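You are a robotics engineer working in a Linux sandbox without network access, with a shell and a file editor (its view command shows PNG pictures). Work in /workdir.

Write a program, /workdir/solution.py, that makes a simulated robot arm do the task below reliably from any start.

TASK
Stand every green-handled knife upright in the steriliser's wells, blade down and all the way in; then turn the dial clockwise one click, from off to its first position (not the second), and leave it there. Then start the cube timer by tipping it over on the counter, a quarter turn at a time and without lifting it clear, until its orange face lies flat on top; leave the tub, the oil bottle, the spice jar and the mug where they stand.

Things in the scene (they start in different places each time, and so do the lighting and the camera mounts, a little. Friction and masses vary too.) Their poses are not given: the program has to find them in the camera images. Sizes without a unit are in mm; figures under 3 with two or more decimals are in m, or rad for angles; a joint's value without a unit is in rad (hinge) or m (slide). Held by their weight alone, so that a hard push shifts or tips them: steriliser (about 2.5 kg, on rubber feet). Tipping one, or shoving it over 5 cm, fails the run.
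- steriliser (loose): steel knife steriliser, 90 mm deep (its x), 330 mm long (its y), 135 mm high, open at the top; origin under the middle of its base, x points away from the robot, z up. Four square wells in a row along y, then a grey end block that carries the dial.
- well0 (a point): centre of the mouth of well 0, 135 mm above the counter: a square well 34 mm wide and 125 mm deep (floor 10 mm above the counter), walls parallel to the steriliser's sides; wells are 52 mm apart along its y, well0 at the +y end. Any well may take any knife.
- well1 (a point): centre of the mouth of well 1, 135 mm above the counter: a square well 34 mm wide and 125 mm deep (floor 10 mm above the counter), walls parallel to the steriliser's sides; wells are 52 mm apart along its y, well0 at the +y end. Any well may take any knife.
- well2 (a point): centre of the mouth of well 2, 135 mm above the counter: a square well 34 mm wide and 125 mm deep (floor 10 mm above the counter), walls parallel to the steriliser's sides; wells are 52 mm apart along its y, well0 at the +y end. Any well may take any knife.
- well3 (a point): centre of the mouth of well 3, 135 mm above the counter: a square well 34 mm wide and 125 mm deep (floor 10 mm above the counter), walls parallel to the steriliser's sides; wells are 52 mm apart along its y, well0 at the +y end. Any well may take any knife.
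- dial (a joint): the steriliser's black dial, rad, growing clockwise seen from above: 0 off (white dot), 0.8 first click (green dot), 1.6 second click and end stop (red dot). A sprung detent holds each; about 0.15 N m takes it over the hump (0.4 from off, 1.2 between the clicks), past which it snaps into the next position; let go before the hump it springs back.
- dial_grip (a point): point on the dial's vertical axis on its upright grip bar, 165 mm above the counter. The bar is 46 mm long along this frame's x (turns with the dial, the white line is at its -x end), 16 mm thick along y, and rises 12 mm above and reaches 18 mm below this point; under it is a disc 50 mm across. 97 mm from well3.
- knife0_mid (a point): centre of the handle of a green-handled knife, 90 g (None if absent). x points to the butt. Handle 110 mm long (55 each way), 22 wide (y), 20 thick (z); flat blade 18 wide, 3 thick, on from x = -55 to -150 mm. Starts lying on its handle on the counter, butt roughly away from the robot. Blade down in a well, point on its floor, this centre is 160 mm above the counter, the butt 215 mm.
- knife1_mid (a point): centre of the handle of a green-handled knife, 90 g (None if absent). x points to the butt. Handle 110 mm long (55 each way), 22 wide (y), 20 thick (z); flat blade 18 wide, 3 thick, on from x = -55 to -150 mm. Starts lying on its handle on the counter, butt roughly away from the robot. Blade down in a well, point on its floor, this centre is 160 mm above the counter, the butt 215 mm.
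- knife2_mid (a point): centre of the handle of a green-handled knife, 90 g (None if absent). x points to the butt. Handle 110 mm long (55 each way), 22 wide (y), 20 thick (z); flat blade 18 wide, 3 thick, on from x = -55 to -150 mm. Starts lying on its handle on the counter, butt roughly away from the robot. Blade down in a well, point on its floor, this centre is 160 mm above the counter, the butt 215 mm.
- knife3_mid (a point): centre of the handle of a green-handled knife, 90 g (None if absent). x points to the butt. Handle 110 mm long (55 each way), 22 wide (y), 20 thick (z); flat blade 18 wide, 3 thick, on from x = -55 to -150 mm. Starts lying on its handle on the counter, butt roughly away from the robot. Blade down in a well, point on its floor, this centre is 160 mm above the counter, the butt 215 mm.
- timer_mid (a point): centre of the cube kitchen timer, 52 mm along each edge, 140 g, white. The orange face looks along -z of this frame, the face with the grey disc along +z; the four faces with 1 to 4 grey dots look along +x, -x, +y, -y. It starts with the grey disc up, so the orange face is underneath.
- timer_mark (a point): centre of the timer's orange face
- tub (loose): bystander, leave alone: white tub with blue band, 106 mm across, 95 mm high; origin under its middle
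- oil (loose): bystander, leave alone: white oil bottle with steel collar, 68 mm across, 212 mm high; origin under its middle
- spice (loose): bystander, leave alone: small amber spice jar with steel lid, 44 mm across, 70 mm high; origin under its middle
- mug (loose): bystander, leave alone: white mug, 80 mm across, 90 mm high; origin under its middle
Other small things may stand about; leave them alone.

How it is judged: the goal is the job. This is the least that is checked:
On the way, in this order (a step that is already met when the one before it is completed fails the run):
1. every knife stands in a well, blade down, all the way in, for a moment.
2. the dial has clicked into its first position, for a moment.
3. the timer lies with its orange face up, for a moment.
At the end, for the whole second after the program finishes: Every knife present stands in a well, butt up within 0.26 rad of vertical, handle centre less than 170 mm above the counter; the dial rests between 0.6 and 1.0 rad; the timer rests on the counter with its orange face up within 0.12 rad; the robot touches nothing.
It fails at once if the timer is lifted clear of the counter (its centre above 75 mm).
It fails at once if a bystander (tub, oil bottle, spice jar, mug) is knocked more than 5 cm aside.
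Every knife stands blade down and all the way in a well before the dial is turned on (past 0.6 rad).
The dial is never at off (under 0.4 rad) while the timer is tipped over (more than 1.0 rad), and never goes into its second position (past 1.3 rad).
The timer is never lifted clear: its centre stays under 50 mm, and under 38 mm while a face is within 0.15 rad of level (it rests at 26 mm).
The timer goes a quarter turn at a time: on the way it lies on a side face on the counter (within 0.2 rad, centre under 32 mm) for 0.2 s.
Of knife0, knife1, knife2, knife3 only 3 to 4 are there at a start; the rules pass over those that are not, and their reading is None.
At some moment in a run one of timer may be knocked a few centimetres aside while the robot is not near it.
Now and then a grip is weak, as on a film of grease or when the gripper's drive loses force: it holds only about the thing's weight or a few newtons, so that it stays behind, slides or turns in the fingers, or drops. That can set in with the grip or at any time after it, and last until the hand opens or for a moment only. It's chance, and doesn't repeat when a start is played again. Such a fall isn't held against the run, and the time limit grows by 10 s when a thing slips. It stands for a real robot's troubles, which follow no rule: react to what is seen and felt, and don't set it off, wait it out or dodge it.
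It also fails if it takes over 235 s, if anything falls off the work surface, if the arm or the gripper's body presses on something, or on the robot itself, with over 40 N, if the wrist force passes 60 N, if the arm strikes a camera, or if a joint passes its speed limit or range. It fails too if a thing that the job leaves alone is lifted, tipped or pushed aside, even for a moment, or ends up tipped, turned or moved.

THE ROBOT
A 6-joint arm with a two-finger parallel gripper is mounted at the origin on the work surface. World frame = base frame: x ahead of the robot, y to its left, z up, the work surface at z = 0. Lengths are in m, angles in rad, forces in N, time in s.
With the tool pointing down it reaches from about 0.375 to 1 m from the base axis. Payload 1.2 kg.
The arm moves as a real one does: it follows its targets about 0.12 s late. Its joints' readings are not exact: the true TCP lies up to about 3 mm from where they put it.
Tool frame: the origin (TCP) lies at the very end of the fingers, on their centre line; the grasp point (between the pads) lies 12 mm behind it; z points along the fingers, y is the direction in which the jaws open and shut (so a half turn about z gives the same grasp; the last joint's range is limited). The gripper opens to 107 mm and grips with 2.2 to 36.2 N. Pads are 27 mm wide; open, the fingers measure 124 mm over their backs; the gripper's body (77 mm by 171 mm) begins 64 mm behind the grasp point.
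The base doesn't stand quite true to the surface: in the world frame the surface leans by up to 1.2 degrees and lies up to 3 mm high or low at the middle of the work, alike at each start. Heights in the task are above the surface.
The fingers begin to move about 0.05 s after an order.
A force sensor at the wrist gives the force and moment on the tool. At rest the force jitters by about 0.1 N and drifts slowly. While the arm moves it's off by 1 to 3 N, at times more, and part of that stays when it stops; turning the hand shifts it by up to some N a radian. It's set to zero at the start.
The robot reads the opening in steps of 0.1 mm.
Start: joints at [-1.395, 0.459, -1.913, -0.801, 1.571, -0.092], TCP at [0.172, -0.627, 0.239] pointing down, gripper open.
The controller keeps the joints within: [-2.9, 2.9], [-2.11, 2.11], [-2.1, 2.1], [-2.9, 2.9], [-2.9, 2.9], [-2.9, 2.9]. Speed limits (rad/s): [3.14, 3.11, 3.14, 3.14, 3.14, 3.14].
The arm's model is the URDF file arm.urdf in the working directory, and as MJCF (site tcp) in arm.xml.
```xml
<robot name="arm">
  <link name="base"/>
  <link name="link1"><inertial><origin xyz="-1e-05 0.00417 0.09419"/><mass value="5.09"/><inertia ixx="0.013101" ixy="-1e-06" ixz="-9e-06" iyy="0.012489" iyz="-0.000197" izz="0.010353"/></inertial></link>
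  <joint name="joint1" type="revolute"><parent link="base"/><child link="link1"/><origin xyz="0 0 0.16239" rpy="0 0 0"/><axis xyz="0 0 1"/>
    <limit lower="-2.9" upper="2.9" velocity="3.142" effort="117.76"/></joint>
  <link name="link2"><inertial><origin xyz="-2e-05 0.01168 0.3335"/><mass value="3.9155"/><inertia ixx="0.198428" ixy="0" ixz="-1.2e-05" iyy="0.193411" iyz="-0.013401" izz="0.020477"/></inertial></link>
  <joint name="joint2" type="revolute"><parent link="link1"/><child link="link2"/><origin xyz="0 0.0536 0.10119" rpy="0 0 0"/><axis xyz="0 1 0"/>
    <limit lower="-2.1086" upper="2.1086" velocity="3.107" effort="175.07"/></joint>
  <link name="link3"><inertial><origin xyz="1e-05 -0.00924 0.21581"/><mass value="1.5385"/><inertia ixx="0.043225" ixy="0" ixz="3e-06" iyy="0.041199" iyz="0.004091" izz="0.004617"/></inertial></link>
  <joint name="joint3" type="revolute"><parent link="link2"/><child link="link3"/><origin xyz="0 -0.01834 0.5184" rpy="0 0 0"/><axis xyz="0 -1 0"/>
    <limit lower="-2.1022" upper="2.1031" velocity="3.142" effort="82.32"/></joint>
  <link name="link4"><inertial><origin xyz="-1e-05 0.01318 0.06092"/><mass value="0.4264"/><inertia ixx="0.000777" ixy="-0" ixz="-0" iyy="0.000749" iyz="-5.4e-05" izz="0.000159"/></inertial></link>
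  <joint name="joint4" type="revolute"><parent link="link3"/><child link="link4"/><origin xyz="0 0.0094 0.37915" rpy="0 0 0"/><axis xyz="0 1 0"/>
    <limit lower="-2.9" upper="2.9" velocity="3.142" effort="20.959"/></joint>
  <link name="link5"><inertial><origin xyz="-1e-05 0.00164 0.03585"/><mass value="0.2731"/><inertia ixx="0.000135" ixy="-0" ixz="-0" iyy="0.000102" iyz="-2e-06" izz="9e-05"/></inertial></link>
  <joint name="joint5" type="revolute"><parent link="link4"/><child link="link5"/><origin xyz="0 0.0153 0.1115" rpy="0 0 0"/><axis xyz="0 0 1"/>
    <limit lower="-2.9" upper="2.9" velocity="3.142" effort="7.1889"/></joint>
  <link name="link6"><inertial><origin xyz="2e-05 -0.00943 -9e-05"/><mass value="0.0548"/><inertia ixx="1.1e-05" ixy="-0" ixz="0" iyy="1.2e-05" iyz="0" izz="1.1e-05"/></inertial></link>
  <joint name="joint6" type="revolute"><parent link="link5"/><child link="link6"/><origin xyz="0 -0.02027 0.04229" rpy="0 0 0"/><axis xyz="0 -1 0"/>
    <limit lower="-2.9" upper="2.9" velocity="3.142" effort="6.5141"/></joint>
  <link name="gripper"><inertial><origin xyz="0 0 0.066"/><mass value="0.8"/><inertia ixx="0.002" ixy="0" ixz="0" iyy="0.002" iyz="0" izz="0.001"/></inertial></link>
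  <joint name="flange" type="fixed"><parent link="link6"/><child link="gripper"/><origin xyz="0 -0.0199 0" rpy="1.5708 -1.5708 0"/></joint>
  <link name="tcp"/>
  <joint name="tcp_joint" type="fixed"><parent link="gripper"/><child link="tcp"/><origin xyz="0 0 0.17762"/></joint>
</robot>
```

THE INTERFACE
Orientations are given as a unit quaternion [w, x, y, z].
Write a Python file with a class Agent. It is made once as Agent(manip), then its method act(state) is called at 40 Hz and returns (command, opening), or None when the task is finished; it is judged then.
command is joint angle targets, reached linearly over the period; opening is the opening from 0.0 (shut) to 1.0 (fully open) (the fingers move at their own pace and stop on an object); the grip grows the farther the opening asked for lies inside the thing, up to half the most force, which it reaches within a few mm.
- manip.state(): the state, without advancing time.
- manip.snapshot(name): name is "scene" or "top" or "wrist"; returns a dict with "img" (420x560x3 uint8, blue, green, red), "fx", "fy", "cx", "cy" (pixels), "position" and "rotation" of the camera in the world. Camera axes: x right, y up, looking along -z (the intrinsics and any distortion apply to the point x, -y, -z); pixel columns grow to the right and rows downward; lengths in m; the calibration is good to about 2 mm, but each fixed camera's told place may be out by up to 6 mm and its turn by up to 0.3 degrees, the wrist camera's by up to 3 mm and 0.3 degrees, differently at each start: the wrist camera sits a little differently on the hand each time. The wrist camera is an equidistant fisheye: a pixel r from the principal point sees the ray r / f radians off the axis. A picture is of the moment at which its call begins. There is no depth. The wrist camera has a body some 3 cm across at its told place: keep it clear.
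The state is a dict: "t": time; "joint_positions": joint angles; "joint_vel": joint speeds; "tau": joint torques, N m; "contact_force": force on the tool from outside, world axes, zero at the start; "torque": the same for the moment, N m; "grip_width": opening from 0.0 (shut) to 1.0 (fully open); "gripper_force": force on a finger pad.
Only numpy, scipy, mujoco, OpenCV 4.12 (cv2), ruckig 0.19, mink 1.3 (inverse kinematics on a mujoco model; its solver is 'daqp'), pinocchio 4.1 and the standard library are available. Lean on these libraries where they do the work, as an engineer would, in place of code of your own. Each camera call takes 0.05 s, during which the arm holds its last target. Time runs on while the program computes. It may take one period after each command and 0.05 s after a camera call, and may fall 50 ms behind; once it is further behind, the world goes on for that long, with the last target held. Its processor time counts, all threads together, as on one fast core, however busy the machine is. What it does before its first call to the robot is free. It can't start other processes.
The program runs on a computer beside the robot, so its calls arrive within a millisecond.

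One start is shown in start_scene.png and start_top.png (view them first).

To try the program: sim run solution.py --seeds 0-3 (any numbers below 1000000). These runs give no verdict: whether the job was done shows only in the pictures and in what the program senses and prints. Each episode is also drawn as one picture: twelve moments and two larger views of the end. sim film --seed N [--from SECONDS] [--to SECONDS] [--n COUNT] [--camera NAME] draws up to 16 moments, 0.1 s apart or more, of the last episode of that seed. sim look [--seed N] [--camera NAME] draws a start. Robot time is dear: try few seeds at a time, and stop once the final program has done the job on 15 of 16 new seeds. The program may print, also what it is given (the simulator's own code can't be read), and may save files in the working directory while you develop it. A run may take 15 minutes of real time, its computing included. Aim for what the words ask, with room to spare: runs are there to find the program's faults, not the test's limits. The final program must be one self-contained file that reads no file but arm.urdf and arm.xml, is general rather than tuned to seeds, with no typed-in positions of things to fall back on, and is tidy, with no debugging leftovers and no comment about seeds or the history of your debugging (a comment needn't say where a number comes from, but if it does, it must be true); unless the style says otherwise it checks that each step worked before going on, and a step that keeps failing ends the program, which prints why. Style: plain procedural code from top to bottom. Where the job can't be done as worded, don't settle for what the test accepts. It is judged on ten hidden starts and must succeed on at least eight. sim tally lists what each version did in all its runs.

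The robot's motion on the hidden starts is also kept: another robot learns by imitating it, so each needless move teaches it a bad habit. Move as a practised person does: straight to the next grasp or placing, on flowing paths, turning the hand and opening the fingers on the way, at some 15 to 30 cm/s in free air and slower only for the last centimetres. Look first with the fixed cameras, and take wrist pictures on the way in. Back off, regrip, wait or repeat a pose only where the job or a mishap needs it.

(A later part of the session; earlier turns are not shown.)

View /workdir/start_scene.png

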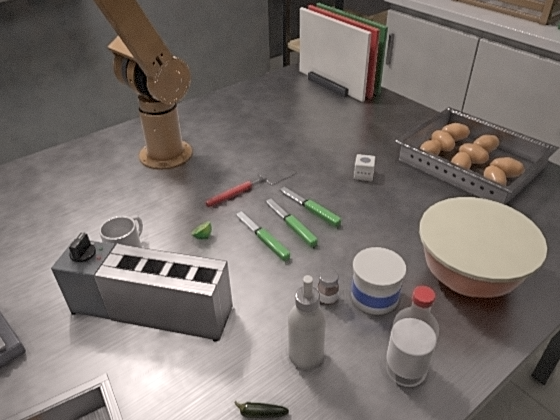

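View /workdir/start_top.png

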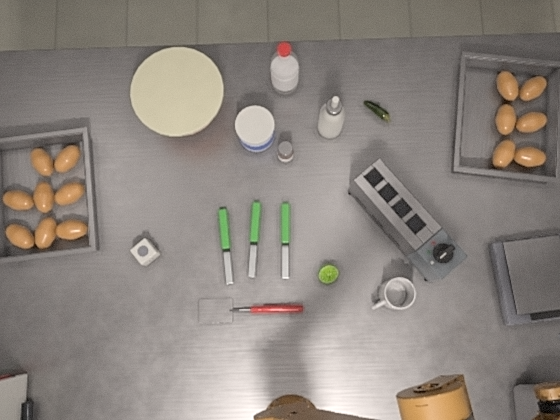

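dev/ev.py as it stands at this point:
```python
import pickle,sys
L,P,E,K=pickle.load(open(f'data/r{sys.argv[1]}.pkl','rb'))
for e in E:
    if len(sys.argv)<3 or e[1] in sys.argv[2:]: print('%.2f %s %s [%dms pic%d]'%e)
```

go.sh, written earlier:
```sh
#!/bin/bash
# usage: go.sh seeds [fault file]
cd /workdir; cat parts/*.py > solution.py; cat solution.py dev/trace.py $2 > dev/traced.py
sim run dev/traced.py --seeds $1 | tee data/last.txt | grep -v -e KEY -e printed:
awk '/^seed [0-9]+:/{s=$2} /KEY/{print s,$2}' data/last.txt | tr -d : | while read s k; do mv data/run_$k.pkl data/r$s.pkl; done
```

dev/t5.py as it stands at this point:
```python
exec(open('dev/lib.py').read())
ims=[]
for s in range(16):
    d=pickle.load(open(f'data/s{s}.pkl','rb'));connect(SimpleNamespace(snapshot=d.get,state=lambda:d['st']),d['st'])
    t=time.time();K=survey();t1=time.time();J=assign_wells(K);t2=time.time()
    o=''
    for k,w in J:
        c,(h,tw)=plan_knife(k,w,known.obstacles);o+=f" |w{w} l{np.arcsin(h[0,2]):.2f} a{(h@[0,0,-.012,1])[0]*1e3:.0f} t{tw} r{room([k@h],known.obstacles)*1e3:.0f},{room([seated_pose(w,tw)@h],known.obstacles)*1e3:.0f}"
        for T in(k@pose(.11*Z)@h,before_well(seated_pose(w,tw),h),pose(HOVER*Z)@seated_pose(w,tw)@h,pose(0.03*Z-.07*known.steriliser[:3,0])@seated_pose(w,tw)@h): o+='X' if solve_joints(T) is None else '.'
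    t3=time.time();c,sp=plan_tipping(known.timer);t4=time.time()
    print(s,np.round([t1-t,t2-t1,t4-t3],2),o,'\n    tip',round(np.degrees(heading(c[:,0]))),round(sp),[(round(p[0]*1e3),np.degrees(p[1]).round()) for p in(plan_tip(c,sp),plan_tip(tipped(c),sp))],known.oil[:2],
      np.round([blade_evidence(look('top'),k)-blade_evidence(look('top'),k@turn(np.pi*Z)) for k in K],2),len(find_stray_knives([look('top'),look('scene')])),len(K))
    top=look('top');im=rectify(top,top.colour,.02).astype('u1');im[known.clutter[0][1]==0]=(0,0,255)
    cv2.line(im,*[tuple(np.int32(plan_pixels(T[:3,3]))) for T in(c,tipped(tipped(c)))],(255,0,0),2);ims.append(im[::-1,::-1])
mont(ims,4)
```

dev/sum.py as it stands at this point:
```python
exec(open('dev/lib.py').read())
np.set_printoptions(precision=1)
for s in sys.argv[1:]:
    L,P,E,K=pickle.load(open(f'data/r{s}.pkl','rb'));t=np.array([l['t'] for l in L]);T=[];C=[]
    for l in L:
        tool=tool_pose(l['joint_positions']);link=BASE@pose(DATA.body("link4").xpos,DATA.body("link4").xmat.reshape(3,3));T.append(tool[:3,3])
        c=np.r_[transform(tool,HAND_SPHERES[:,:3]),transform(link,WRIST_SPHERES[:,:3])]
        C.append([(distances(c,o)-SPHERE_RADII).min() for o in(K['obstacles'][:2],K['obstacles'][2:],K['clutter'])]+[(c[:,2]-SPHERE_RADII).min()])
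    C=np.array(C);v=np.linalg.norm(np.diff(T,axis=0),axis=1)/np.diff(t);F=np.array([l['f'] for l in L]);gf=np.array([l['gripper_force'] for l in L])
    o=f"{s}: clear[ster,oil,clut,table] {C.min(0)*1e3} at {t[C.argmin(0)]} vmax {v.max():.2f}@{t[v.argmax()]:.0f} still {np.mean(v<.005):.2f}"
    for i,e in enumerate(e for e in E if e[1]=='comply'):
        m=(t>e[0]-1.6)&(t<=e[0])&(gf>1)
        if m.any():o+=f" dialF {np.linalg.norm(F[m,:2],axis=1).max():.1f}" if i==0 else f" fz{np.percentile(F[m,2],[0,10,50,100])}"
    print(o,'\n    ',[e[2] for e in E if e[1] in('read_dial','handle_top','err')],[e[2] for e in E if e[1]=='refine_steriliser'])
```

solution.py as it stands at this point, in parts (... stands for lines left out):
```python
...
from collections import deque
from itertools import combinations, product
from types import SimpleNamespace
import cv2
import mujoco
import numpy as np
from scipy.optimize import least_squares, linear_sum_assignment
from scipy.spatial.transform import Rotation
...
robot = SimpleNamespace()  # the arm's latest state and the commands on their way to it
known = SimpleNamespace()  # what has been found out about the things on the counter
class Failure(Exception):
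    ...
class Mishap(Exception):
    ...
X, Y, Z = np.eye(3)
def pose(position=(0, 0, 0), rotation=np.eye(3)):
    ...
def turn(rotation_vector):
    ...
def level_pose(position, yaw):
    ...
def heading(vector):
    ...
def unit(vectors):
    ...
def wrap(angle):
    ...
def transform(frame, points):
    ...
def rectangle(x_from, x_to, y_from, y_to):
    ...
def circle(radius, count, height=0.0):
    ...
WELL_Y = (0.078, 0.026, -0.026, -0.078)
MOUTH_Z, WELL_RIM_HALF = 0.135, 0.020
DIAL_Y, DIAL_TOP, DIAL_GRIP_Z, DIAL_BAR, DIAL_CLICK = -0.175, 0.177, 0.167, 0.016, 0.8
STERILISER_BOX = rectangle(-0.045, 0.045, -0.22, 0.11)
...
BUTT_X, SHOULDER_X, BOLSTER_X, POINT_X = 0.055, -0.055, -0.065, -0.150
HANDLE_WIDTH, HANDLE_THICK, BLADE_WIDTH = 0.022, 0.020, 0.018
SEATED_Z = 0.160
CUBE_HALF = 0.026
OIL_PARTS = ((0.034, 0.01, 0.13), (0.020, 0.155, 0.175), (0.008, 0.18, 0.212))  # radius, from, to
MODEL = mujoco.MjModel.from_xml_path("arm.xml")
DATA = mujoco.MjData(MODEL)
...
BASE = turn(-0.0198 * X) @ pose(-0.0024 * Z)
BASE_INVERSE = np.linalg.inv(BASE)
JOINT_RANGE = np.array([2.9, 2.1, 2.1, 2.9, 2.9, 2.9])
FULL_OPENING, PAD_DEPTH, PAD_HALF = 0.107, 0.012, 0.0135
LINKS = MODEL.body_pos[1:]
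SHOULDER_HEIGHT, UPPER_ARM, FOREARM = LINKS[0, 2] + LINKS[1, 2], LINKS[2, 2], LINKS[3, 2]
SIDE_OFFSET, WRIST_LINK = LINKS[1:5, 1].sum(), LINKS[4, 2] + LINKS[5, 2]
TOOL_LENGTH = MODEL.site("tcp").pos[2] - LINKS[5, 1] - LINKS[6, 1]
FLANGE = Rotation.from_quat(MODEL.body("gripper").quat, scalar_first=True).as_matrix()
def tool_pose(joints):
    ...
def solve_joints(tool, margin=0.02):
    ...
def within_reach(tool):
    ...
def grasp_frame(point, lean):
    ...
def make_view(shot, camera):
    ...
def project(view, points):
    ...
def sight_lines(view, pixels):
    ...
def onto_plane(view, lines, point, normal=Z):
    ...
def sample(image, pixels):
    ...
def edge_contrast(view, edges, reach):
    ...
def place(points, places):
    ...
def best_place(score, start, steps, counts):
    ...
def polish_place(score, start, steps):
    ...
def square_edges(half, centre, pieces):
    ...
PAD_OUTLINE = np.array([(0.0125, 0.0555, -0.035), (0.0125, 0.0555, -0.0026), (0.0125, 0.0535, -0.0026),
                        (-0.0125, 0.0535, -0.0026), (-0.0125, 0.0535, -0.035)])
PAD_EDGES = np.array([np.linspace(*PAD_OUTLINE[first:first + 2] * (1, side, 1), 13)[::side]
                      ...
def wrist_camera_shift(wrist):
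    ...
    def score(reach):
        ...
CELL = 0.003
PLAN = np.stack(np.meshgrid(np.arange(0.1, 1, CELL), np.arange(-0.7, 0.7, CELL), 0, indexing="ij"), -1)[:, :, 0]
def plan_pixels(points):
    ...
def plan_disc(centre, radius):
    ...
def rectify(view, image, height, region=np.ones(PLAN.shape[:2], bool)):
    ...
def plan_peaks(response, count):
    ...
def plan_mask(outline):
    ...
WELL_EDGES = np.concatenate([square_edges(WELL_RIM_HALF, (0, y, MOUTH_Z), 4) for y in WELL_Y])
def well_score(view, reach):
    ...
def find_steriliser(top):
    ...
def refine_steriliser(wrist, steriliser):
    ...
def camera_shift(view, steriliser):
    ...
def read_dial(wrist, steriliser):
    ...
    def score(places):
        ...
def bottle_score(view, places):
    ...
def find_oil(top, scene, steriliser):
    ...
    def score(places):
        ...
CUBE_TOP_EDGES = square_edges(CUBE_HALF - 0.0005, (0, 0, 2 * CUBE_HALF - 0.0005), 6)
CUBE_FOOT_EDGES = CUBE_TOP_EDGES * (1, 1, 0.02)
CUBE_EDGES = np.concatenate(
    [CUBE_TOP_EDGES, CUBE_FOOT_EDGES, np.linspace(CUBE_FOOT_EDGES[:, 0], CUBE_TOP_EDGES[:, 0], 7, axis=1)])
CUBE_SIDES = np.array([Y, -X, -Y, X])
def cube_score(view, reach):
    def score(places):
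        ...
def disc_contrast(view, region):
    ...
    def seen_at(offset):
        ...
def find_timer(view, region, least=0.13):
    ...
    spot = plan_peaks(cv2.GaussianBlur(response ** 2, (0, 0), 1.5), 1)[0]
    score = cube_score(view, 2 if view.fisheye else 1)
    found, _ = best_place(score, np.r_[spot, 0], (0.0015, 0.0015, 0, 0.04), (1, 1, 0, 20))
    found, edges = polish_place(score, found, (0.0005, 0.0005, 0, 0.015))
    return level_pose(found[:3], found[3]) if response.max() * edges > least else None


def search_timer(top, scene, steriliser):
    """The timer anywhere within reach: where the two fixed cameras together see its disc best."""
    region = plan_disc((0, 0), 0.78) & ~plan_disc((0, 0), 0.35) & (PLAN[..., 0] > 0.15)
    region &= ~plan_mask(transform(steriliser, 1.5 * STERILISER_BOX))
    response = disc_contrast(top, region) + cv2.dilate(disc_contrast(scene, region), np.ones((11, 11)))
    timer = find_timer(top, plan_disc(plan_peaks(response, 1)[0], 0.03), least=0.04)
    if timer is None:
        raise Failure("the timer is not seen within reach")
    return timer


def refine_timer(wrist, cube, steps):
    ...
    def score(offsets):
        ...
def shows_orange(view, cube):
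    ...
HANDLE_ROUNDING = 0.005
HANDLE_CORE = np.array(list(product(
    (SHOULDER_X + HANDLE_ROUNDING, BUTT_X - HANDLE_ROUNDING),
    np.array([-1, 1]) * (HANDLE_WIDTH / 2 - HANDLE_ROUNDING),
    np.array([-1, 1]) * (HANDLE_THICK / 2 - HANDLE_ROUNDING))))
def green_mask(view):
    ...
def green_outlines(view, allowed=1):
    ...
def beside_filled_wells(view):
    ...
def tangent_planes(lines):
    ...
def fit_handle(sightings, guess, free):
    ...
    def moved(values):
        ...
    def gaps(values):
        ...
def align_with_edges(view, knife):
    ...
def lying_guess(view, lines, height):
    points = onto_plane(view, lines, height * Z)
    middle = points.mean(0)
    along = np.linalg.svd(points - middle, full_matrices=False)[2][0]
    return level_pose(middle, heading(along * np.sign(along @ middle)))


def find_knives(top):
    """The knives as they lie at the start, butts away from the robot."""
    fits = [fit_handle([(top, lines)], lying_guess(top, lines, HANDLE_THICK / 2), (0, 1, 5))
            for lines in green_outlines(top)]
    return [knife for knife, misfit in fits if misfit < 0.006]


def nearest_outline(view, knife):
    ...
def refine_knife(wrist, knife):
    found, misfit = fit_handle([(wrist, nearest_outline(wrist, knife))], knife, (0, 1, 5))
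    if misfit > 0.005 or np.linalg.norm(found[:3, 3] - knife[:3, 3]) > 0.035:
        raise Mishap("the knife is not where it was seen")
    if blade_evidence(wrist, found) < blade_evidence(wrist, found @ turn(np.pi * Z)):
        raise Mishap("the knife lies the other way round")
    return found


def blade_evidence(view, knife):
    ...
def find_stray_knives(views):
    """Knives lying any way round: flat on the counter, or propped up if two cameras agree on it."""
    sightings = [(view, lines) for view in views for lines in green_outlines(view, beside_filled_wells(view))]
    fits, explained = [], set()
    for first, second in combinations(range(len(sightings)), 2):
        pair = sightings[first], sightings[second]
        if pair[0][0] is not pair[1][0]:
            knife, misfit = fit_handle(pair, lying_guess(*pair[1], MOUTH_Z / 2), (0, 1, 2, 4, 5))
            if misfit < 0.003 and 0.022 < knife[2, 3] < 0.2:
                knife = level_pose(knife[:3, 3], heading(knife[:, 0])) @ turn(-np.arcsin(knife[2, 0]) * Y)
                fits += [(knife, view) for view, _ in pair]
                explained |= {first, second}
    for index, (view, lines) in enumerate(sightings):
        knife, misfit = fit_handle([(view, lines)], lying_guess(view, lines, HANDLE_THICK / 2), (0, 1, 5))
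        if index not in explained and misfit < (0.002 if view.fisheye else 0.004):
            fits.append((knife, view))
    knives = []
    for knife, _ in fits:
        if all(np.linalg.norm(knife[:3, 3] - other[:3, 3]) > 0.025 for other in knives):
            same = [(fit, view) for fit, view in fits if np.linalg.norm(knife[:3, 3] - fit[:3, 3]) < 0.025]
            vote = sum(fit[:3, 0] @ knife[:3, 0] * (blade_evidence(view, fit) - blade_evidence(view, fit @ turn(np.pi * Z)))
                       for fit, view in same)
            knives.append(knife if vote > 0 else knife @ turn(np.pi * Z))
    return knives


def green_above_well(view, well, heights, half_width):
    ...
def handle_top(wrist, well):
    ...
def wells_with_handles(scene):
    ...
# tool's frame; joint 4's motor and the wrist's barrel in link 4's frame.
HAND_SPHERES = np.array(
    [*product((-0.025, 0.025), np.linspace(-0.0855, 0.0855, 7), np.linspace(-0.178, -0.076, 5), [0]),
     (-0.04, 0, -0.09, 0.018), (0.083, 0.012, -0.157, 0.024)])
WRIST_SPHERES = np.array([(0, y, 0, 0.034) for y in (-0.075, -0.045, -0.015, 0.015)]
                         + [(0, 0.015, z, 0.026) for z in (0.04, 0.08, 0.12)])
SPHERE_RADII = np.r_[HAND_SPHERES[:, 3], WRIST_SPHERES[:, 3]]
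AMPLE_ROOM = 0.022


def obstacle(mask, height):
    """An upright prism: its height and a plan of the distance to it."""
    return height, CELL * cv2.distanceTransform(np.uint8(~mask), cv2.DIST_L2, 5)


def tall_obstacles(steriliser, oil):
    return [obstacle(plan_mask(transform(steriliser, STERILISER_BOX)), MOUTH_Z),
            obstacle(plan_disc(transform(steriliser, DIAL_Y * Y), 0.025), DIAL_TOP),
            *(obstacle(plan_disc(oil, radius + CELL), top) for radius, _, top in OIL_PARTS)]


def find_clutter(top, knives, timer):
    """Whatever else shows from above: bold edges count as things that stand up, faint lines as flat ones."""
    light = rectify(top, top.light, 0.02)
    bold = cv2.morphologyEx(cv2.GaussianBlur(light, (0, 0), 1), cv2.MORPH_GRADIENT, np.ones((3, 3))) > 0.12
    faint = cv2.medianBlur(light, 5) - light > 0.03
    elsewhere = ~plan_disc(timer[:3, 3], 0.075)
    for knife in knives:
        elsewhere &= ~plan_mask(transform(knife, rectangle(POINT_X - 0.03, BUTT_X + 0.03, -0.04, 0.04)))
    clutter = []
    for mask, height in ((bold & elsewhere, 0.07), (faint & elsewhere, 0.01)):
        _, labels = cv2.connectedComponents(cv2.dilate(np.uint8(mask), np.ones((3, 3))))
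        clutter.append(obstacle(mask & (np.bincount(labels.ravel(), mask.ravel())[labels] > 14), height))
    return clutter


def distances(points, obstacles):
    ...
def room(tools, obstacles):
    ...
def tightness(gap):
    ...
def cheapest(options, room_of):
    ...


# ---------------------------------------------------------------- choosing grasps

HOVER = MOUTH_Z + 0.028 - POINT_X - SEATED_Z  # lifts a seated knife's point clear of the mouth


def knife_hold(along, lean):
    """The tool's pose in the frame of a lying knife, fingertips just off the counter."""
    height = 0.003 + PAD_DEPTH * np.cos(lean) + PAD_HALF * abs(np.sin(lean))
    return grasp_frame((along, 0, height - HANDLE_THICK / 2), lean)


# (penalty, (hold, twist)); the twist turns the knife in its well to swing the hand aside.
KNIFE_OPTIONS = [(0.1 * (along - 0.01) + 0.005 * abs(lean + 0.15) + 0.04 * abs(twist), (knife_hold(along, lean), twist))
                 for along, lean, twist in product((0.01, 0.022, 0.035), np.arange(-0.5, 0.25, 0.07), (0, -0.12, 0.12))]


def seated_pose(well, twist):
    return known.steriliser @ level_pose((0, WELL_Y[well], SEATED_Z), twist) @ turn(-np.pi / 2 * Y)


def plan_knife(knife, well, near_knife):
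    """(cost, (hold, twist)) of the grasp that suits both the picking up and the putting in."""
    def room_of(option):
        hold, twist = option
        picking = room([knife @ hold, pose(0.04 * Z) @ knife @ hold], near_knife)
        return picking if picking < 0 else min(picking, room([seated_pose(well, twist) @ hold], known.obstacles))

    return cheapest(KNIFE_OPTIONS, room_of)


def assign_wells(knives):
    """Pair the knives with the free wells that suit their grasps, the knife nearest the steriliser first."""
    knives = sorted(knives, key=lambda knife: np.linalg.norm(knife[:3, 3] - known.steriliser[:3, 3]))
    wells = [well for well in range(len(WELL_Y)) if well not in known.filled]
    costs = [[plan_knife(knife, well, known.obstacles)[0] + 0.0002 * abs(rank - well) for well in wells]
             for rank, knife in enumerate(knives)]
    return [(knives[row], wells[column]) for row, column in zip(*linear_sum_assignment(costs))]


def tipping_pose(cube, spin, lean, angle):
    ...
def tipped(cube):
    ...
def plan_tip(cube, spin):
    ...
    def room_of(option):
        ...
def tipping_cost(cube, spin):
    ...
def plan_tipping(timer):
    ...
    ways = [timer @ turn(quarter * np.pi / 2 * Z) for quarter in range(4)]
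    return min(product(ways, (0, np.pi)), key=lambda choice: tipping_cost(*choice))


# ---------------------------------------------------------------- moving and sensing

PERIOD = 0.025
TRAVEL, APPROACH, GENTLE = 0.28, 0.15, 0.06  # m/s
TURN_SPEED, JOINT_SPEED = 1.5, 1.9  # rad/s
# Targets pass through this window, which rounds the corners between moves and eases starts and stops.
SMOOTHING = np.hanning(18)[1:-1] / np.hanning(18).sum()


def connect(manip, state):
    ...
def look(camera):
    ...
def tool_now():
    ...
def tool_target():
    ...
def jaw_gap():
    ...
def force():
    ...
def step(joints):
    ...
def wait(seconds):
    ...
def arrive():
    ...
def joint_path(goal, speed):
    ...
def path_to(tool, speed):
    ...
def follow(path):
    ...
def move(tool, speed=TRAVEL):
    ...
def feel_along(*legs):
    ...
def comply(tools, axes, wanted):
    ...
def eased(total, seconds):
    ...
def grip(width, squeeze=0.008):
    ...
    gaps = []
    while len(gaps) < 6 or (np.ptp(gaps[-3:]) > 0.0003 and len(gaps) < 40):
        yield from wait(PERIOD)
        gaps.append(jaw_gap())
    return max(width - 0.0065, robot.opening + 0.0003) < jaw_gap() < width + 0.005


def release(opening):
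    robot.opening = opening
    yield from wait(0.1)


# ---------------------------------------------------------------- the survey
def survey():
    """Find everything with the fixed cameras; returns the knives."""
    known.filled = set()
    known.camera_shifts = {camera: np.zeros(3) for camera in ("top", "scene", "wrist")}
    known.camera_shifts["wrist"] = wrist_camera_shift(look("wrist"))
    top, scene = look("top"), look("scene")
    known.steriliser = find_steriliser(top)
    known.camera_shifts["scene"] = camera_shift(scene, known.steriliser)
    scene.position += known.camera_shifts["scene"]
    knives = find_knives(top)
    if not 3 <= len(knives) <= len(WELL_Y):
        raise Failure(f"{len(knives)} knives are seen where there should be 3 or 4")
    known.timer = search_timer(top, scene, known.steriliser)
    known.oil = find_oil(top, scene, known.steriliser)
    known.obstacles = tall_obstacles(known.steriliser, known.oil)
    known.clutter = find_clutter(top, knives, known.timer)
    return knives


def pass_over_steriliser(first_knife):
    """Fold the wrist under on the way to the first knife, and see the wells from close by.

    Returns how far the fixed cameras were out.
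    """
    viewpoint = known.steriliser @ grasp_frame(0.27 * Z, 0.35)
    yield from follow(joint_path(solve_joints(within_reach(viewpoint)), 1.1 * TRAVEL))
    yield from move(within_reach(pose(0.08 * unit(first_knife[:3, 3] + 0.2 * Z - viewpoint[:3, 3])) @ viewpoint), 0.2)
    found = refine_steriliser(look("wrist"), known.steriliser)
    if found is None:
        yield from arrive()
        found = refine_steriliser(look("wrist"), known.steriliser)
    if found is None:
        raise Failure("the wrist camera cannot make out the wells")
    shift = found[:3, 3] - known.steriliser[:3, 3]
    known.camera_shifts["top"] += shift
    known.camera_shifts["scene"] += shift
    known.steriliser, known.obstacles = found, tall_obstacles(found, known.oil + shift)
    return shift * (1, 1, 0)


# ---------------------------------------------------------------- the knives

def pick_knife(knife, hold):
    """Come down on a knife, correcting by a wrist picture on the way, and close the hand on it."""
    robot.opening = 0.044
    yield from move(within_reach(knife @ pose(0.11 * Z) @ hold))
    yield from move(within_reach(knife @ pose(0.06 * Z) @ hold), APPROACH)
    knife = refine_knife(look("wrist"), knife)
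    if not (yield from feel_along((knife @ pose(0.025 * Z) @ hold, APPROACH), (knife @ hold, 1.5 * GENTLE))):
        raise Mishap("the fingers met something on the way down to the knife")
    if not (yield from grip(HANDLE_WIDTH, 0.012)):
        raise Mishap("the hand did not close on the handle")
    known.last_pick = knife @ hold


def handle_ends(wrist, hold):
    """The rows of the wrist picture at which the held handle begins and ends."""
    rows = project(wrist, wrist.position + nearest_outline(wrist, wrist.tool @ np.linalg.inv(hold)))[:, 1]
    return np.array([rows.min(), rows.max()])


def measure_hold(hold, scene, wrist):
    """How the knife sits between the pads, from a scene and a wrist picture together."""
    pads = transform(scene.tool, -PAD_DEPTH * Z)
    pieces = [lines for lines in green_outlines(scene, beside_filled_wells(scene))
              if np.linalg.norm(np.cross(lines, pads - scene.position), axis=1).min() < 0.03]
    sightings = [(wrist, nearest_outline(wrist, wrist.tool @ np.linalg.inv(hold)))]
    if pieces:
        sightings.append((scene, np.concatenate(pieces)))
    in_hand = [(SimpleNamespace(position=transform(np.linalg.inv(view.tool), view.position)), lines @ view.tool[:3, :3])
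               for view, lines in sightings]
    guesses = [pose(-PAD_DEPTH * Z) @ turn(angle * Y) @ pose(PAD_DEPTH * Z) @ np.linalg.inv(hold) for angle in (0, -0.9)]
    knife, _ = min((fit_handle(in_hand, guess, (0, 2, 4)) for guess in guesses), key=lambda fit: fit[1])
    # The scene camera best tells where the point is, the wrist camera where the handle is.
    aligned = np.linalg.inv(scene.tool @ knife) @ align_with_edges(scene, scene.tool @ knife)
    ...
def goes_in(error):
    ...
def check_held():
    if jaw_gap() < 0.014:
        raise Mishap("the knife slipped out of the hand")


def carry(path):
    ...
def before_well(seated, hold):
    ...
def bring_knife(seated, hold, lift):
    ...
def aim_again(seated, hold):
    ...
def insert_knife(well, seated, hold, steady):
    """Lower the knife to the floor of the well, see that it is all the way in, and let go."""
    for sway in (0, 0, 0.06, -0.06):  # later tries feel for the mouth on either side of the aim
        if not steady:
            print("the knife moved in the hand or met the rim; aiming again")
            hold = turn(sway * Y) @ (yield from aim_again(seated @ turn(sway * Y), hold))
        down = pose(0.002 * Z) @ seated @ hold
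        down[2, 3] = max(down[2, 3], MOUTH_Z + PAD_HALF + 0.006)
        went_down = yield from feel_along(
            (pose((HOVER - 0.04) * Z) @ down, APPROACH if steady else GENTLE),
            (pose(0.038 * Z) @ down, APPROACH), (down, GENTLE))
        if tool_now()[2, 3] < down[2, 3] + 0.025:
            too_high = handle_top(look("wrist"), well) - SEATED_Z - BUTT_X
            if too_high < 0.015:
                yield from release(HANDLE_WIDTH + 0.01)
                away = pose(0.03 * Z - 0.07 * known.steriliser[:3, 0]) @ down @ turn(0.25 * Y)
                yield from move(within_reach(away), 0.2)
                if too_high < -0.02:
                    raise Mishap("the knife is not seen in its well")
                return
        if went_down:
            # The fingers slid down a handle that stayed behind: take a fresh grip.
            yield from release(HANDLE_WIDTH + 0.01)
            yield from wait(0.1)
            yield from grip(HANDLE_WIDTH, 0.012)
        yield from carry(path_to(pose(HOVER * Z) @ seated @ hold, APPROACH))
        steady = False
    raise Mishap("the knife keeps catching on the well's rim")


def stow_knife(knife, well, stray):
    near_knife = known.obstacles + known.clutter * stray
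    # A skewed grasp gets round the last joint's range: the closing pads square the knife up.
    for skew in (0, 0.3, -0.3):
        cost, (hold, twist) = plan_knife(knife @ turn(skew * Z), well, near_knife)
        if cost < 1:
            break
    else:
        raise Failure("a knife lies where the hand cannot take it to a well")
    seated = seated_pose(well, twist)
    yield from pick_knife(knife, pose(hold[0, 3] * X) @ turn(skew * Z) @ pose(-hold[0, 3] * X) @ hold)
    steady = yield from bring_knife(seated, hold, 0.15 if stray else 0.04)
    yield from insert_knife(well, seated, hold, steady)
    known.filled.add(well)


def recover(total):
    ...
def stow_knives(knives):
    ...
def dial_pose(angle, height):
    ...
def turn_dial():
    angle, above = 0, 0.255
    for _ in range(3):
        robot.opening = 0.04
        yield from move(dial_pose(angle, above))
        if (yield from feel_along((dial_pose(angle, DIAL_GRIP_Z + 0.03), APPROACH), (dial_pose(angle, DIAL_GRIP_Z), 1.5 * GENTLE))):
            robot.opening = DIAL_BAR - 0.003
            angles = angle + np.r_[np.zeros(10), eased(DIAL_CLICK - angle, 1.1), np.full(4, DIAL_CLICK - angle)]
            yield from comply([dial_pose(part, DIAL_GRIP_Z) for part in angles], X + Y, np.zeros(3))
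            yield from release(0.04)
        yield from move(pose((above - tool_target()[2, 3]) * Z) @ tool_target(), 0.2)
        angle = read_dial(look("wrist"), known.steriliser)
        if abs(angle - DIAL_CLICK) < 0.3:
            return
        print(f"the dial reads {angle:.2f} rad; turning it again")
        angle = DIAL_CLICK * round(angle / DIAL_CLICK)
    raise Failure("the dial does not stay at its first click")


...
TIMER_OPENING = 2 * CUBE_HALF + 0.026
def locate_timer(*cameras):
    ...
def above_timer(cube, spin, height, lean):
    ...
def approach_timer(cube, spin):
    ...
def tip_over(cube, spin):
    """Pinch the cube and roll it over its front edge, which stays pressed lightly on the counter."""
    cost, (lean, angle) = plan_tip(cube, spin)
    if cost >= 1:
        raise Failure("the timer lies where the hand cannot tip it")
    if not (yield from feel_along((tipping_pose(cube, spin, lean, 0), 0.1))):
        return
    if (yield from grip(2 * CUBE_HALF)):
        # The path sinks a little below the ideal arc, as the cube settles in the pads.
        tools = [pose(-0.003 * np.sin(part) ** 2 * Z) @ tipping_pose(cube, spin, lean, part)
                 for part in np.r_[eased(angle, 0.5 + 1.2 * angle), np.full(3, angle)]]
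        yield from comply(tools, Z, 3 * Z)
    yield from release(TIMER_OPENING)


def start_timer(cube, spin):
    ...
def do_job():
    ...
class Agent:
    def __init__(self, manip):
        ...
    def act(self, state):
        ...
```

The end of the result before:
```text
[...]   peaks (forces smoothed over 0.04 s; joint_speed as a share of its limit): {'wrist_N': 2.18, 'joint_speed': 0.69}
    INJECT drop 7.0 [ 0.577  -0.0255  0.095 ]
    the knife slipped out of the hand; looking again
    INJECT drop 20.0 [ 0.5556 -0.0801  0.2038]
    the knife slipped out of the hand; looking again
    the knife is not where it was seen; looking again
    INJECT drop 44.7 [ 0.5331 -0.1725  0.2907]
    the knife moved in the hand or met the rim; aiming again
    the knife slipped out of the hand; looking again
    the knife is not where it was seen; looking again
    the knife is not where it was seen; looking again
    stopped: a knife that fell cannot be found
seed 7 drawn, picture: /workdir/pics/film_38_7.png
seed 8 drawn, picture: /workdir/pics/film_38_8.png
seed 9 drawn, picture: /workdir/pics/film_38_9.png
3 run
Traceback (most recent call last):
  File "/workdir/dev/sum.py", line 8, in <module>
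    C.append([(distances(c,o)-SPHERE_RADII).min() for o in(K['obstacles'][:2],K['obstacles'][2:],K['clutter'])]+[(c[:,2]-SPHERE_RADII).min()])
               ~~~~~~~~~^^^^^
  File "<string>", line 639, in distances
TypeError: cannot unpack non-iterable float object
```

```bash
cd /workdir; cp data/r9.pkl data/rH.pkl; python dev/ev.py 9 find_stray_knives refine_knife wells_with_handles; python -c "
import cv2,numpy as np
cv2.imwrite('data/p.png',np.vstack([cv2.imread(f'pics/film_38_{s}.png')[450:] for s in(7,8,9)]))"
```

View /workdir/data/p.png

```text
5.00 refine_knife [0.556  0.0059 0.01   0.0855 0.    ] [4ms pic4]
8.40 wells_with_handles set() [4ms pic9]
8.40 find_stray_knives ([ 0.5179  0.0803  0.01   -0.1163  0.    ], [0.5189 0.1628 0.01   0.0949 0.    ], [0.5353 0.2402 0.01   0.1377 0.    ], [ 0.5918 -0.1189  0.01   -0.3111  0.    ]) [94ms pic9]
9.89 refine_knife [ 0.5968 -0.1217  0.01   -0.3101  0.    ] [0ms pic10]
17.37 refine_knife [ 0.5212  0.0765  0.01   -0.1474  0.    ] [4ms pic15]
21.39 wells_with_handles {0} [8ms pic20]
21.39 find_stray_knives ([0.5188 0.1628 0.01   0.0863 0.    ], [0.5357 0.2405 0.01   0.1409 0.    ]) [38ms pic20]
24.49 wells_with_handles {0} [4ms pic23]
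24.49 find_stray_knives ([0.5187 0.1633 0.01   0.0915 0.    ], [0.5348 0.241  0.01   0.1313 0.    ], [ 0.5803 -0.1706  0.01   -0.7052  0.    ]) [147ms pic23]
28.47 wells_with_handles {0} [3ms pic27]
28.47 find_stray_knives ([0.5188 0.1628 0.01   0.0882 0.    ], [0.5356 0.2403 0.01   0.1444 0.    ]) [81ms pic27]
31.44 wells_with_handles {0} [4ms pic30]
31.44 find_stray_knives ([0.5186 0.1632 0.01   0.0999 0.    ], [0.5347 0.241  0.01   0.1351 0.    ]) [128ms pic30]
33.04 refine_knife [0.5208 0.1636 0.01   0.098  0.    ] [0ms pic31]
41.14 refine_knife [0.537  0.2418 0.01   0.1443 0.    ] [4ms pic37]
46.47 wells_with_handles {0, 1} [4ms pic44]
46.47 find_stray_knives () [8ms pic44]
49.79 wells_with_handles {0, 1} [4ms pic47]
49.79 find_stray_knives ([ 0.4359 -0.2216  0.01   -3.1242  0.    ]) [59ms pic47]
52.80 refine_knife [ 0.4327 -0.2209  0.01   -3.1168  0.    ] [0ms pic48]
60.38 wells_with_handles {0, 1, 2} [4ms pic55]
60.38 find_stray_knives () [24ms pic55]
63.50 wells_with_handles {0, 1, 2} [4ms pic58]
63.50 find_stray_knives ([ 0.5801 -0.1708  0.01   -0.7097  0.    ]) [28ms pic58]
67.28 wells_with_handles {0, 1, 2} [4ms pic62]
67.28 find_stray_knives () [39ms pic62]
70.25 wells_with_handles {0, 1, 2} [0ms pic65]
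70.25 find_stray_knives ([ 0.5803 -0.1702  0.01   -0.6964  0.    ]) [36ms pic65]
74.08 wells_with_handles {0, 1, 2} [3ms pic69]
74.08 find_stray_knives () [24ms pic69]
77.06 wells_with_handles {0, 1, 2} [4ms pic72]
77.06 find_stray_knives () [28ms pic72]
```

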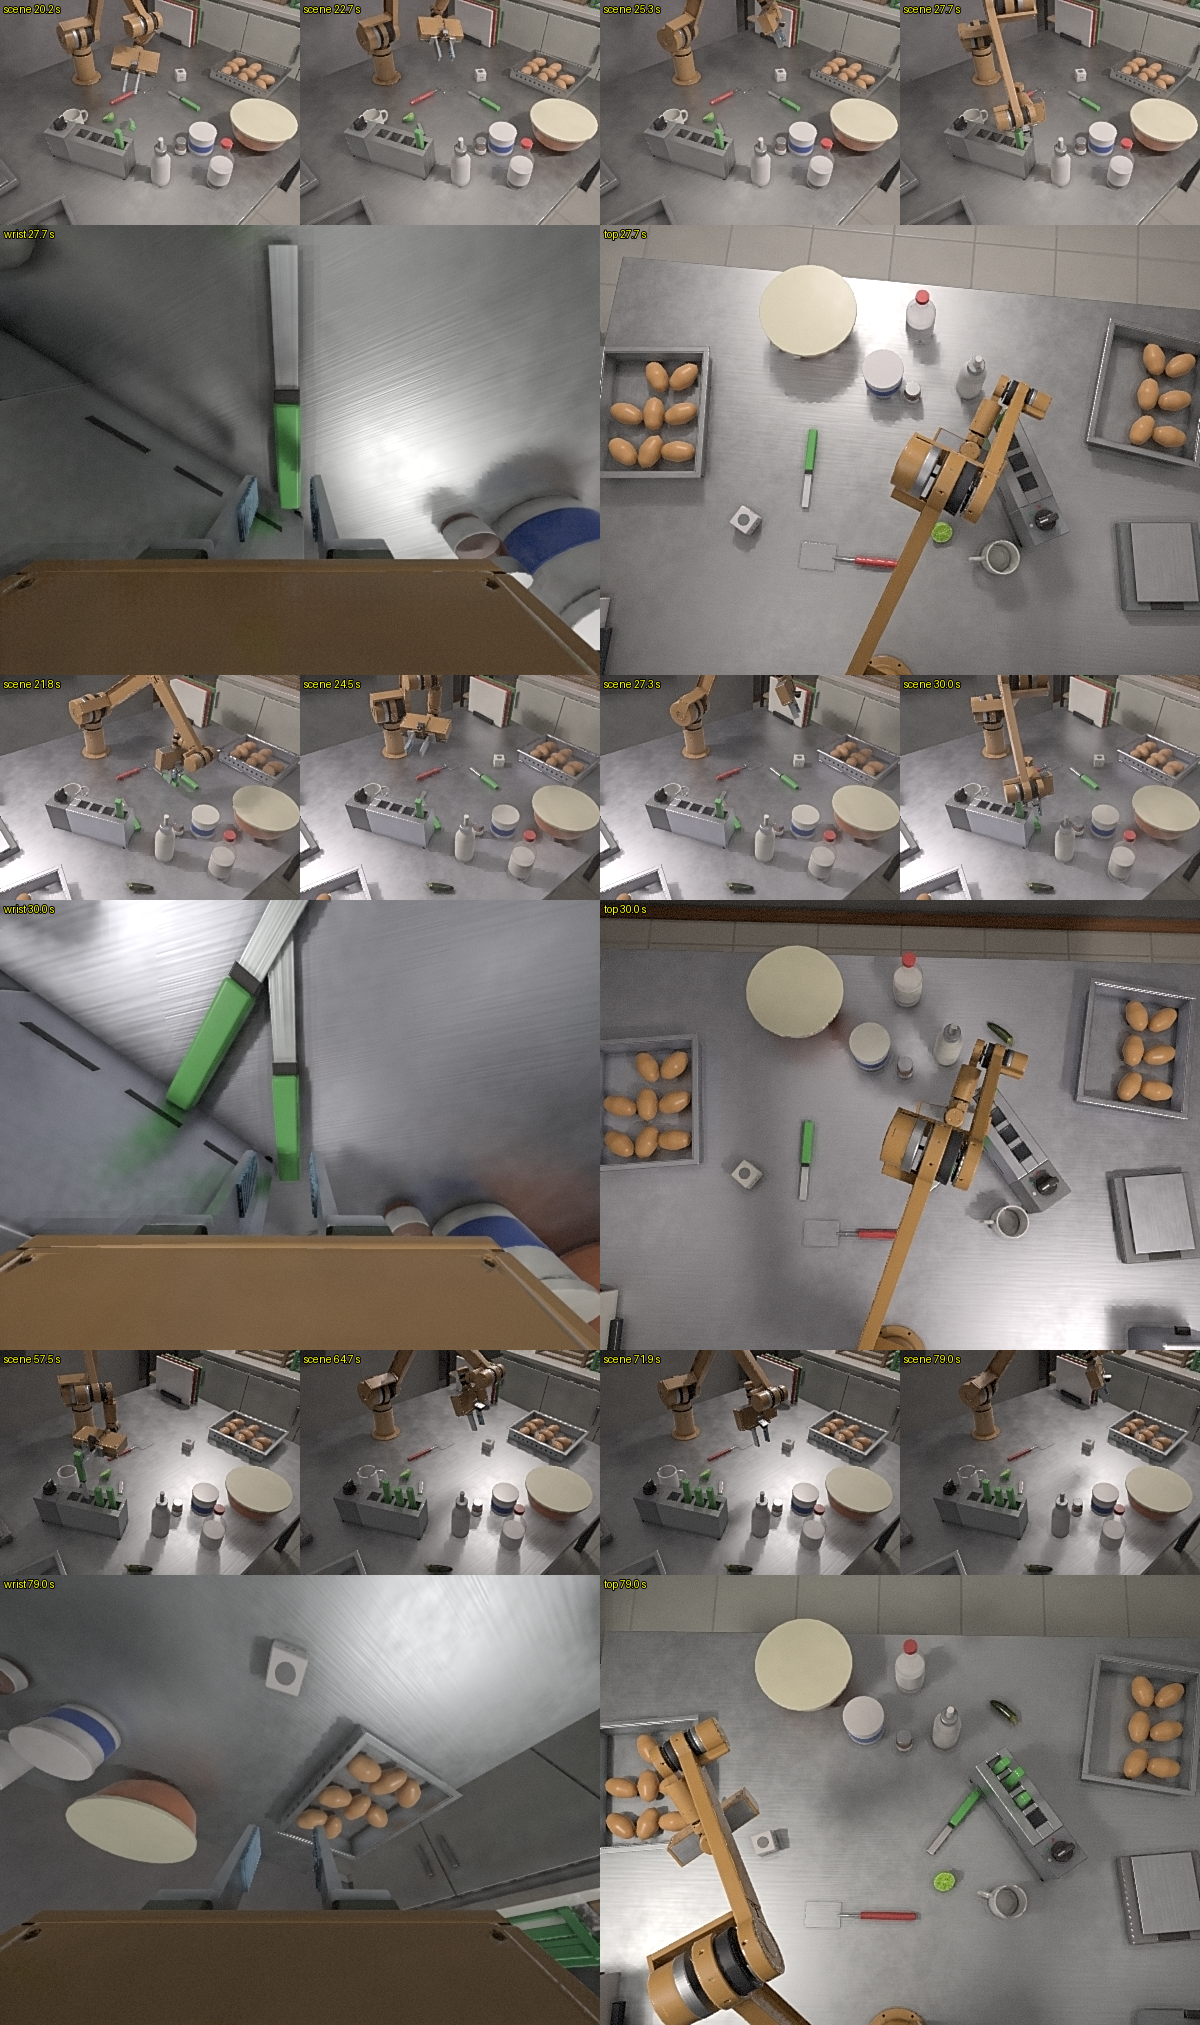

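```bash
cd /workdir; python - <<'E'
exec(open('dev/ed.py').read())
sub('b','''def find_knives(top):''','''def without_mirror_image(view, lines):
    """The outline of a handle on the counter, less its reflection in the steriliser's side."""
    x, y, _ = transform(np.linalg.inv(known.steriliser), onto_plane(view, lines, HANDLE_THICK * Z)).T
    near, low, high = STERILISER_BOX[:, 0].min(), STERILISER_BOX[:, 1].min(), STERILISER_BOX[:, 1].max()
    real = (x < near) | (y < low) | (y > high)
    return lines[real] if real.sum() > 10 else lines


def find_knives(top):''')
sub('b','''    found, misfit = fit_handle([(wrist, nearest_outline(wrist, knife))], knife, (0, 1, 5))
    if misfit > 0.005''','''    lines = nearest_outline(wrist, knife)
    if knife[2, 3] < HANDLE_THICK:
        lines = without_mirror_image(wrist, lines)
    found, misfit = fit_handle([(wrist, lines)], knife, (0, 1, 5))
    if misfit > 0.008''')
sub('b','''    for index, (view, lines) in enumerate(sightings):
''','''    for index, (view, lines) in enumerate(sightings):
        lines = without_mirror_image(view, lines)
''')
sub('c','''def knife_hold(along, lean):
    """The tool's pose in the frame of a lying knife, fingertips just off the counter."""''','''def knife_hold(along, lean, skew=0):
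    """The tool's pose in the frame of a lying knife, fingertips just off the counter."""''')
sub('c','return grasp_frame((along, 0, height - HANDLE_THICK / 2), lean)','return level_pose(along * X, skew) @ grasp_frame((height - HANDLE_THICK / 2) * Z, lean)')
sub('c','''def seated_pose(''','''# (penalty, (along, lean, skew)) for moving a knife out of a tight spot; the closing pads undo the skew.
SHIFT_OPTIONS = [(-0.1 * along + 0.003 * abs(lean - 0.25) + 0.02 * abs(skew), (along, lean, skew))
                 for along, lean, skew in product((-0.02, -0.04, -0.09, -0.13), (-0.25, 0, 0.25, 0.5, 0.7), (0, -0.3, 0.3))]


def seated_pose(''')
sub('c','''def assign_wells(''','''def plan_shift(knife):
    """(along, lean, skew) of a grasp with room to take a knife that lies in a tight spot."""
    options = [(penalty, grasp) for penalty, grasp in SHIFT_OPTIONS
               if room([knife @ knife_hold(*grasp)], known.obstacles) > LEAST_ROOM]
    if not options:
        raise Failure("a knife has fallen where the hand has no room to take it")
    return cheapest(options, lambda grasp: room([knife @ knife_hold(*grasp)], known.obstacles + known.clutter))[1]


def assign_wells(''')
sub('c','AMPLE_ROOM = 0.022','AMPLE_ROOM, LEAST_ROOM = 0.022, 0.009')
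sub('c','def plan_knife(knife, well, near_knife):','def plan_knife(knife, well):')
span('c','''        picking = room(''','''    return cheapest(KNIFE''','''        picking = knife @ hold
        return room([picking, seated_pose(well, twist) @ hold, pose(0.04 * Z) @ picking], known.obstacles)

''')
sub('c','plan_knife(knife, well, known.obstacles)','plan_knife(knife, well)')
span('e','def pick_knife','def handle_ends','''def pick_knife(knife, hold):
    """Come down on a knife, correcting by a wrist picture on the way, and close the hand on it."""
    robot.opening = KNIFE_OPENING
    yield from move(within_reach(knife @ pose(0.11 * Z) @ hold))
    yield from move(within_reach(knife @ pose(0.06 * Z) @ hold), APPROACH)
    knife = refine_knife(look("wrist"), knife)
    if not (yield from feel_along((knife @ pose(0.025 * Z) @ hold, APPROACH), (knife @ hold, CLOSE_IN))):
        raise Mishap("the fingers met something on the way down to the knife")
    yield from grip(0.01 if hold[0, 3] > BOLSTER_X else 0)
    if not holding() or jaw_gap() > HANDLE_WIDTH + 0.005:
        raise Mishap("the hand did not close on the knife")


def lay_knife(home, hold):
    yield from move(within_reach(pose(min(tool_target()[2, 3], 0.2) * Z) @ home @ hold), 0.2)
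    yield from feel_along((within_reach(pose(0.003 * Z) @ home @ hold), CLOSE_IN))
    yield from release(KNIFE_OPENING)


def shift_knife(knife, home):
    """Take a knife out of a tight spot by whatever part can be reached, and lay it in the open."""
    along, lean, skew = plan_shift(knife)
    yield from pick_knife(knife, knife_hold(along, lean, skew))
    yield from carry(path_to(within_reach(pose(0.07 * Z - 0.02 * known.steriliser[:3, 0]) @ tool_target()), APPROACH))
    yield from lay_knife(home, knife_hold(along, lean))


''')
sub('e','''# ---------------------------------------------------------------- the knives
''','''# ---------------------------------------------------------------- the knives

KNIFE_OPENING = 0.044

''')
sub('e','    if jaw_gap() < 0.014:','    if not holding():')
sub('e','yield from grip(HANDLE_WIDTH, 0.012)','yield from grip(0.01)')
span('d','def grip(','def release','''def grip(opening):
    """Close towards `opening` until the fingers stop."""
    robot.opening = opening
    gaps = []
    while len(gaps) < 6 or (np.ptp(gaps[-3:]) > 0.0003 and len(gaps) < 40):
        yield from wait(PERIOD)
        gaps.append(jaw_gap())


def holding():
    """Whether something keeps the fingers from closing as far as they were told."""
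    return jaw_gap() > robot.opening + 0.002


''')
sub('d','TRAVEL, APPROACH, GENTLE = 0.28, 0.15, 0.06','TRAVEL, APPROACH, CLOSE_IN, GENTLE = 0.28, 0.15, 0.09, 0.06')
sub('e','1.5 * GENTLE','CLOSE_IN')
sub('e','''    if (yield from grip(2 * CUBE_HALF)):''','''    yield from grip(2 * CUBE_HALF - 0.008)
    if holding():''')
sub('e','lean, 0), 0.1))','lean, 0), CLOSE_IN))')
span('e','def stow_knife(','# -------','''def vacant_home(well, others):
    """Of the places where the knives lay at the start, the free one that suits this well best."""
    free = [home for home in known.homes if all(np.linalg.norm((home - other)[:3, 3]) > 0.045 for other in others)]
    return min(free or known.homes, key=lambda home: plan_knife(home, well)[0])


def stow_knife(knife, well, others):
    cost, (hold, twist) = plan_knife(knife, well)
    if cost > tightness(LEAST_ROOM):
        home = vacant_home(well, others)
        yield from shift_knife(knife, home)
        knife, (hold, twist) = home, plan_knife(home, well)[1]
    strayed = all(np.linalg.norm(transform(knife - home, POINT_X * X)) > 0.05 for home in known.homes)
    seated = seated_pose(well, twist)
    yield from pick_knife(knife, hold)
    try:
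        steady = yield from bring_knife(seated, hold, 0.17 if strayed else 0.04)
        yield from insert_knife(well, seated, hold, steady)
    except Mishap:
        if holding():
            yield from lay_knife(vacant_home(well, others), hold)
        raise
    note_filled(known.filled | {well})


def recover():
    """After a mishap: find the knives that are not in a well, moving the arm aside if it hides one."""
    yield from release(KNIFE_OPENING)
    tool = tool_target()
    raised = level_pose((*tool[:2, 3], max(0.15, tool[2, 3] + 0.06)), heading(tool[:, 1]) - np.pi / 2)
    aside = level_pose(known.timer[:3, 3] + 0.25 * Z, 0)
    for viewpoint in (raised, aside):
        yield from move(within_reach(viewpoint @ grasp_frame((0, 0, 0), 0.1)))
        yield from arrive()
        wrist, top, scene = look("wrist"), look("top"), look("scene")
        note_filled(wells_with_handles(scene))
        knives, missing = find_stray_knives([wrist, top, scene]), len(known.homes) - len(known.filled)
        if len(knives) == missing:
            return knives
    if not knives:
        raise Failure("a knife that fell cannot be found")
    return knives[:missing]


def stow_knives(knives):
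    jobs = assign_wells(knives)
    shift = yield from pass_over_steriliser(jobs[0][0])
    jobs = [(pose(shift) @ knife, well) for knife, well in jobs]
    known.homes = [knife for knife, _ in jobs]
    for _ in range(8):
        try:
            for index, (knife, well) in enumerate(jobs):
                yield from stow_knife(knife, well, [other for other, _ in jobs[index + 1:]])
            if len(wells_with_handles(look("scene"))) < len(known.homes):
                raise Mishap("not every knife shows in a well")
            return
        except Mishap as mishap:
            print(f"{mishap}; looking again")
        knives = yield from recover()
        jobs = assign_wells(knives) if knives else []
    raise Failure("a knife could not be stood in a well in several tries")


''')
span('c','def tall_obstacles','def find_clutter','''def note_filled(wells):
    """Record which wells hold a knife, and renew the tall obstacles."""
    known.filled = wells
    known.obstacles = known.fixtures + [
        obstacle(plan_mask(transform(known.steriliser, rectangle(-0.028, 0.028, -0.026, 0.026) + WELL_Y[well] * Y)),
                 SEATED_Z + BUTT_X) for well in wells]


def note_fixtures(steriliser, oil):
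    """Record where the steriliser and the oil bottle stand."""
    known.steriliser, known.oil = steriliser, oil
    known.fixtures = [obstacle(plan_mask(transform(steriliser, STERILISER_BOX)), MOUTH_Z),
                      obstacle(plan_disc(transform(steriliser, DIAL_Y * Y), 0.025), DIAL_TOP),
                      *(obstacle(plan_disc(oil, radius + CELL), top) for radius, _, top in OIL_PARTS)]
    note_filled(set())


''')
sub('e','''    known.filled = set()
''','')
sub('e','''    known.oil = find_oil(top, scene, known.steriliser)
    known.obstacles = tall_obstacles(known.steriliser, known.oil)
''','''    note_fixtures(steriliser, find_oil(top, scene, steriliser))
''')
sub('e','known.steriliser = find_steriliser(top)','steriliser = find_steriliser(top)')
sub('e','camera_shift(scene, known.steriliser)','camera_shift(scene, steriliser)')
sub('e','search_timer(top, scene, known.steriliser)','search_timer(top, scene, steriliser)')
sub('e','known.steriliser, known.obstacles = found, tall_obstacles(found, known.oil + shift)','note_fixtures(found, known.oil + shift)')
t=open('dev/trace.py').read()
t=t.replace("find_oil ","find_oil plan_shift ")
open('dev/trace.py','w').write(t)
E
sed -i 's/plan_knife(k,w,known.obstacles)/plan_knife(k,w)/' dev/t5.py; sed -i "s/K\['obstacles'\]\[2:\]/K['obstacles'][2:5]/" dev/sum.py; sed -i "s/st\['t'\]>110/st['t']>130/" dev/trace.py
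dev/go.sh 7,8,9 dev/f_drop.py; python dev/sum.py 7 8 9
```

```text
seed 7: ran (10.62 s, 0.44 s of it while the program computed)
  peaks (forces smoothed over 0.04 s; joint_speed as a share of its limit): {'wrist_N': 1.7, 'joint_speed': 0.6}
    INJECT drop 6.9 [ 0.5579 -0.0226  0.0939]
    the knife slipped out of the hand; looking again
    stopped: a knife has fallen where the hand has no room to take it
seed 8: ran (13.43 s, 0.83 s of it while the program computed)
  peaks (forces smoothed over 0.04 s; joint_speed as a share of its limit): {'wrist_N': 2.04, 'joint_speed': 0.7}
    INJECT drop 6.8 [ 0.5768 -0.0319  0.0964]
    the knife slipped out of the hand; looking again
    stopped: a knife has fallen where the hand has no room to take it
seed 9: ran (42.51 s, 1.16 s of it while the program computed)
  peaks (forces smoothed over 0.04 s; joint_speed as a share of its limit): {'wrist_N': 2.0, 'joint_speed': 0.77}
    INJECT drop 7.0 [ 0.577  -0.0255  0.095 ]
    the knife slipped out of the hand; looking again
    INJECT drop 20.4 [ 0.5556 -0.0802  0.2038]
    the knife slipped out of the hand; looking again
    the hand did not close on the knife; looking again
    INJECT drop 35.3 [ 0.5693 -0.1676  0.2927]
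    the knife moved in the hand or met the rim; aiming again
    the knife slipped out of the hand; looking again
    stopped: a knife has fallen where the hand has no room to take it
seed 7 drawn, picture: /workdir/pics/film_41_7.png
seed 8 drawn, picture: /workdir/pics/film_41_8.png
seed 9 drawn, picture: /workdir/pics/film_41_9.png
3 run
7: clear[ster,oil,clut,table] [80.  32.1 48.9 70.2] at [5.9 5.9 6.1 6.1] vmax 0.31@2 still 0.11 
     [] ['[ 0.5871 -0.2612  0.0015 -1.0909  0.    ]']
8: clear[ster,oil,clut,table] [ 9.5 26.5 18.1 38.4] at [25.7 11.7 11.7 15.8] vmax 0.31@2 still 0.11 
     ['0.2140', '-90.6/-3.0/-63.9'] ['[ 0.5979 -0.2779  0.0007 -0.9598  0.    ]']
9: clear[ster,oil,clut,table] [13.7 36.9  4.8 38.5] at [10.7  6.1 54.  15.3] vmax 0.31@2 still 0.11 
     ['0.2140', '-2.6/-1.6/1.0', '0.2140', '-18.7/75.2/-11.1', '0.2120'] ['[ 0.5979 -0.2779  0.0007 -0.9598  0.    ]']
mv: cannot stat 'data/run_9491.pkl': No such file or directory
```

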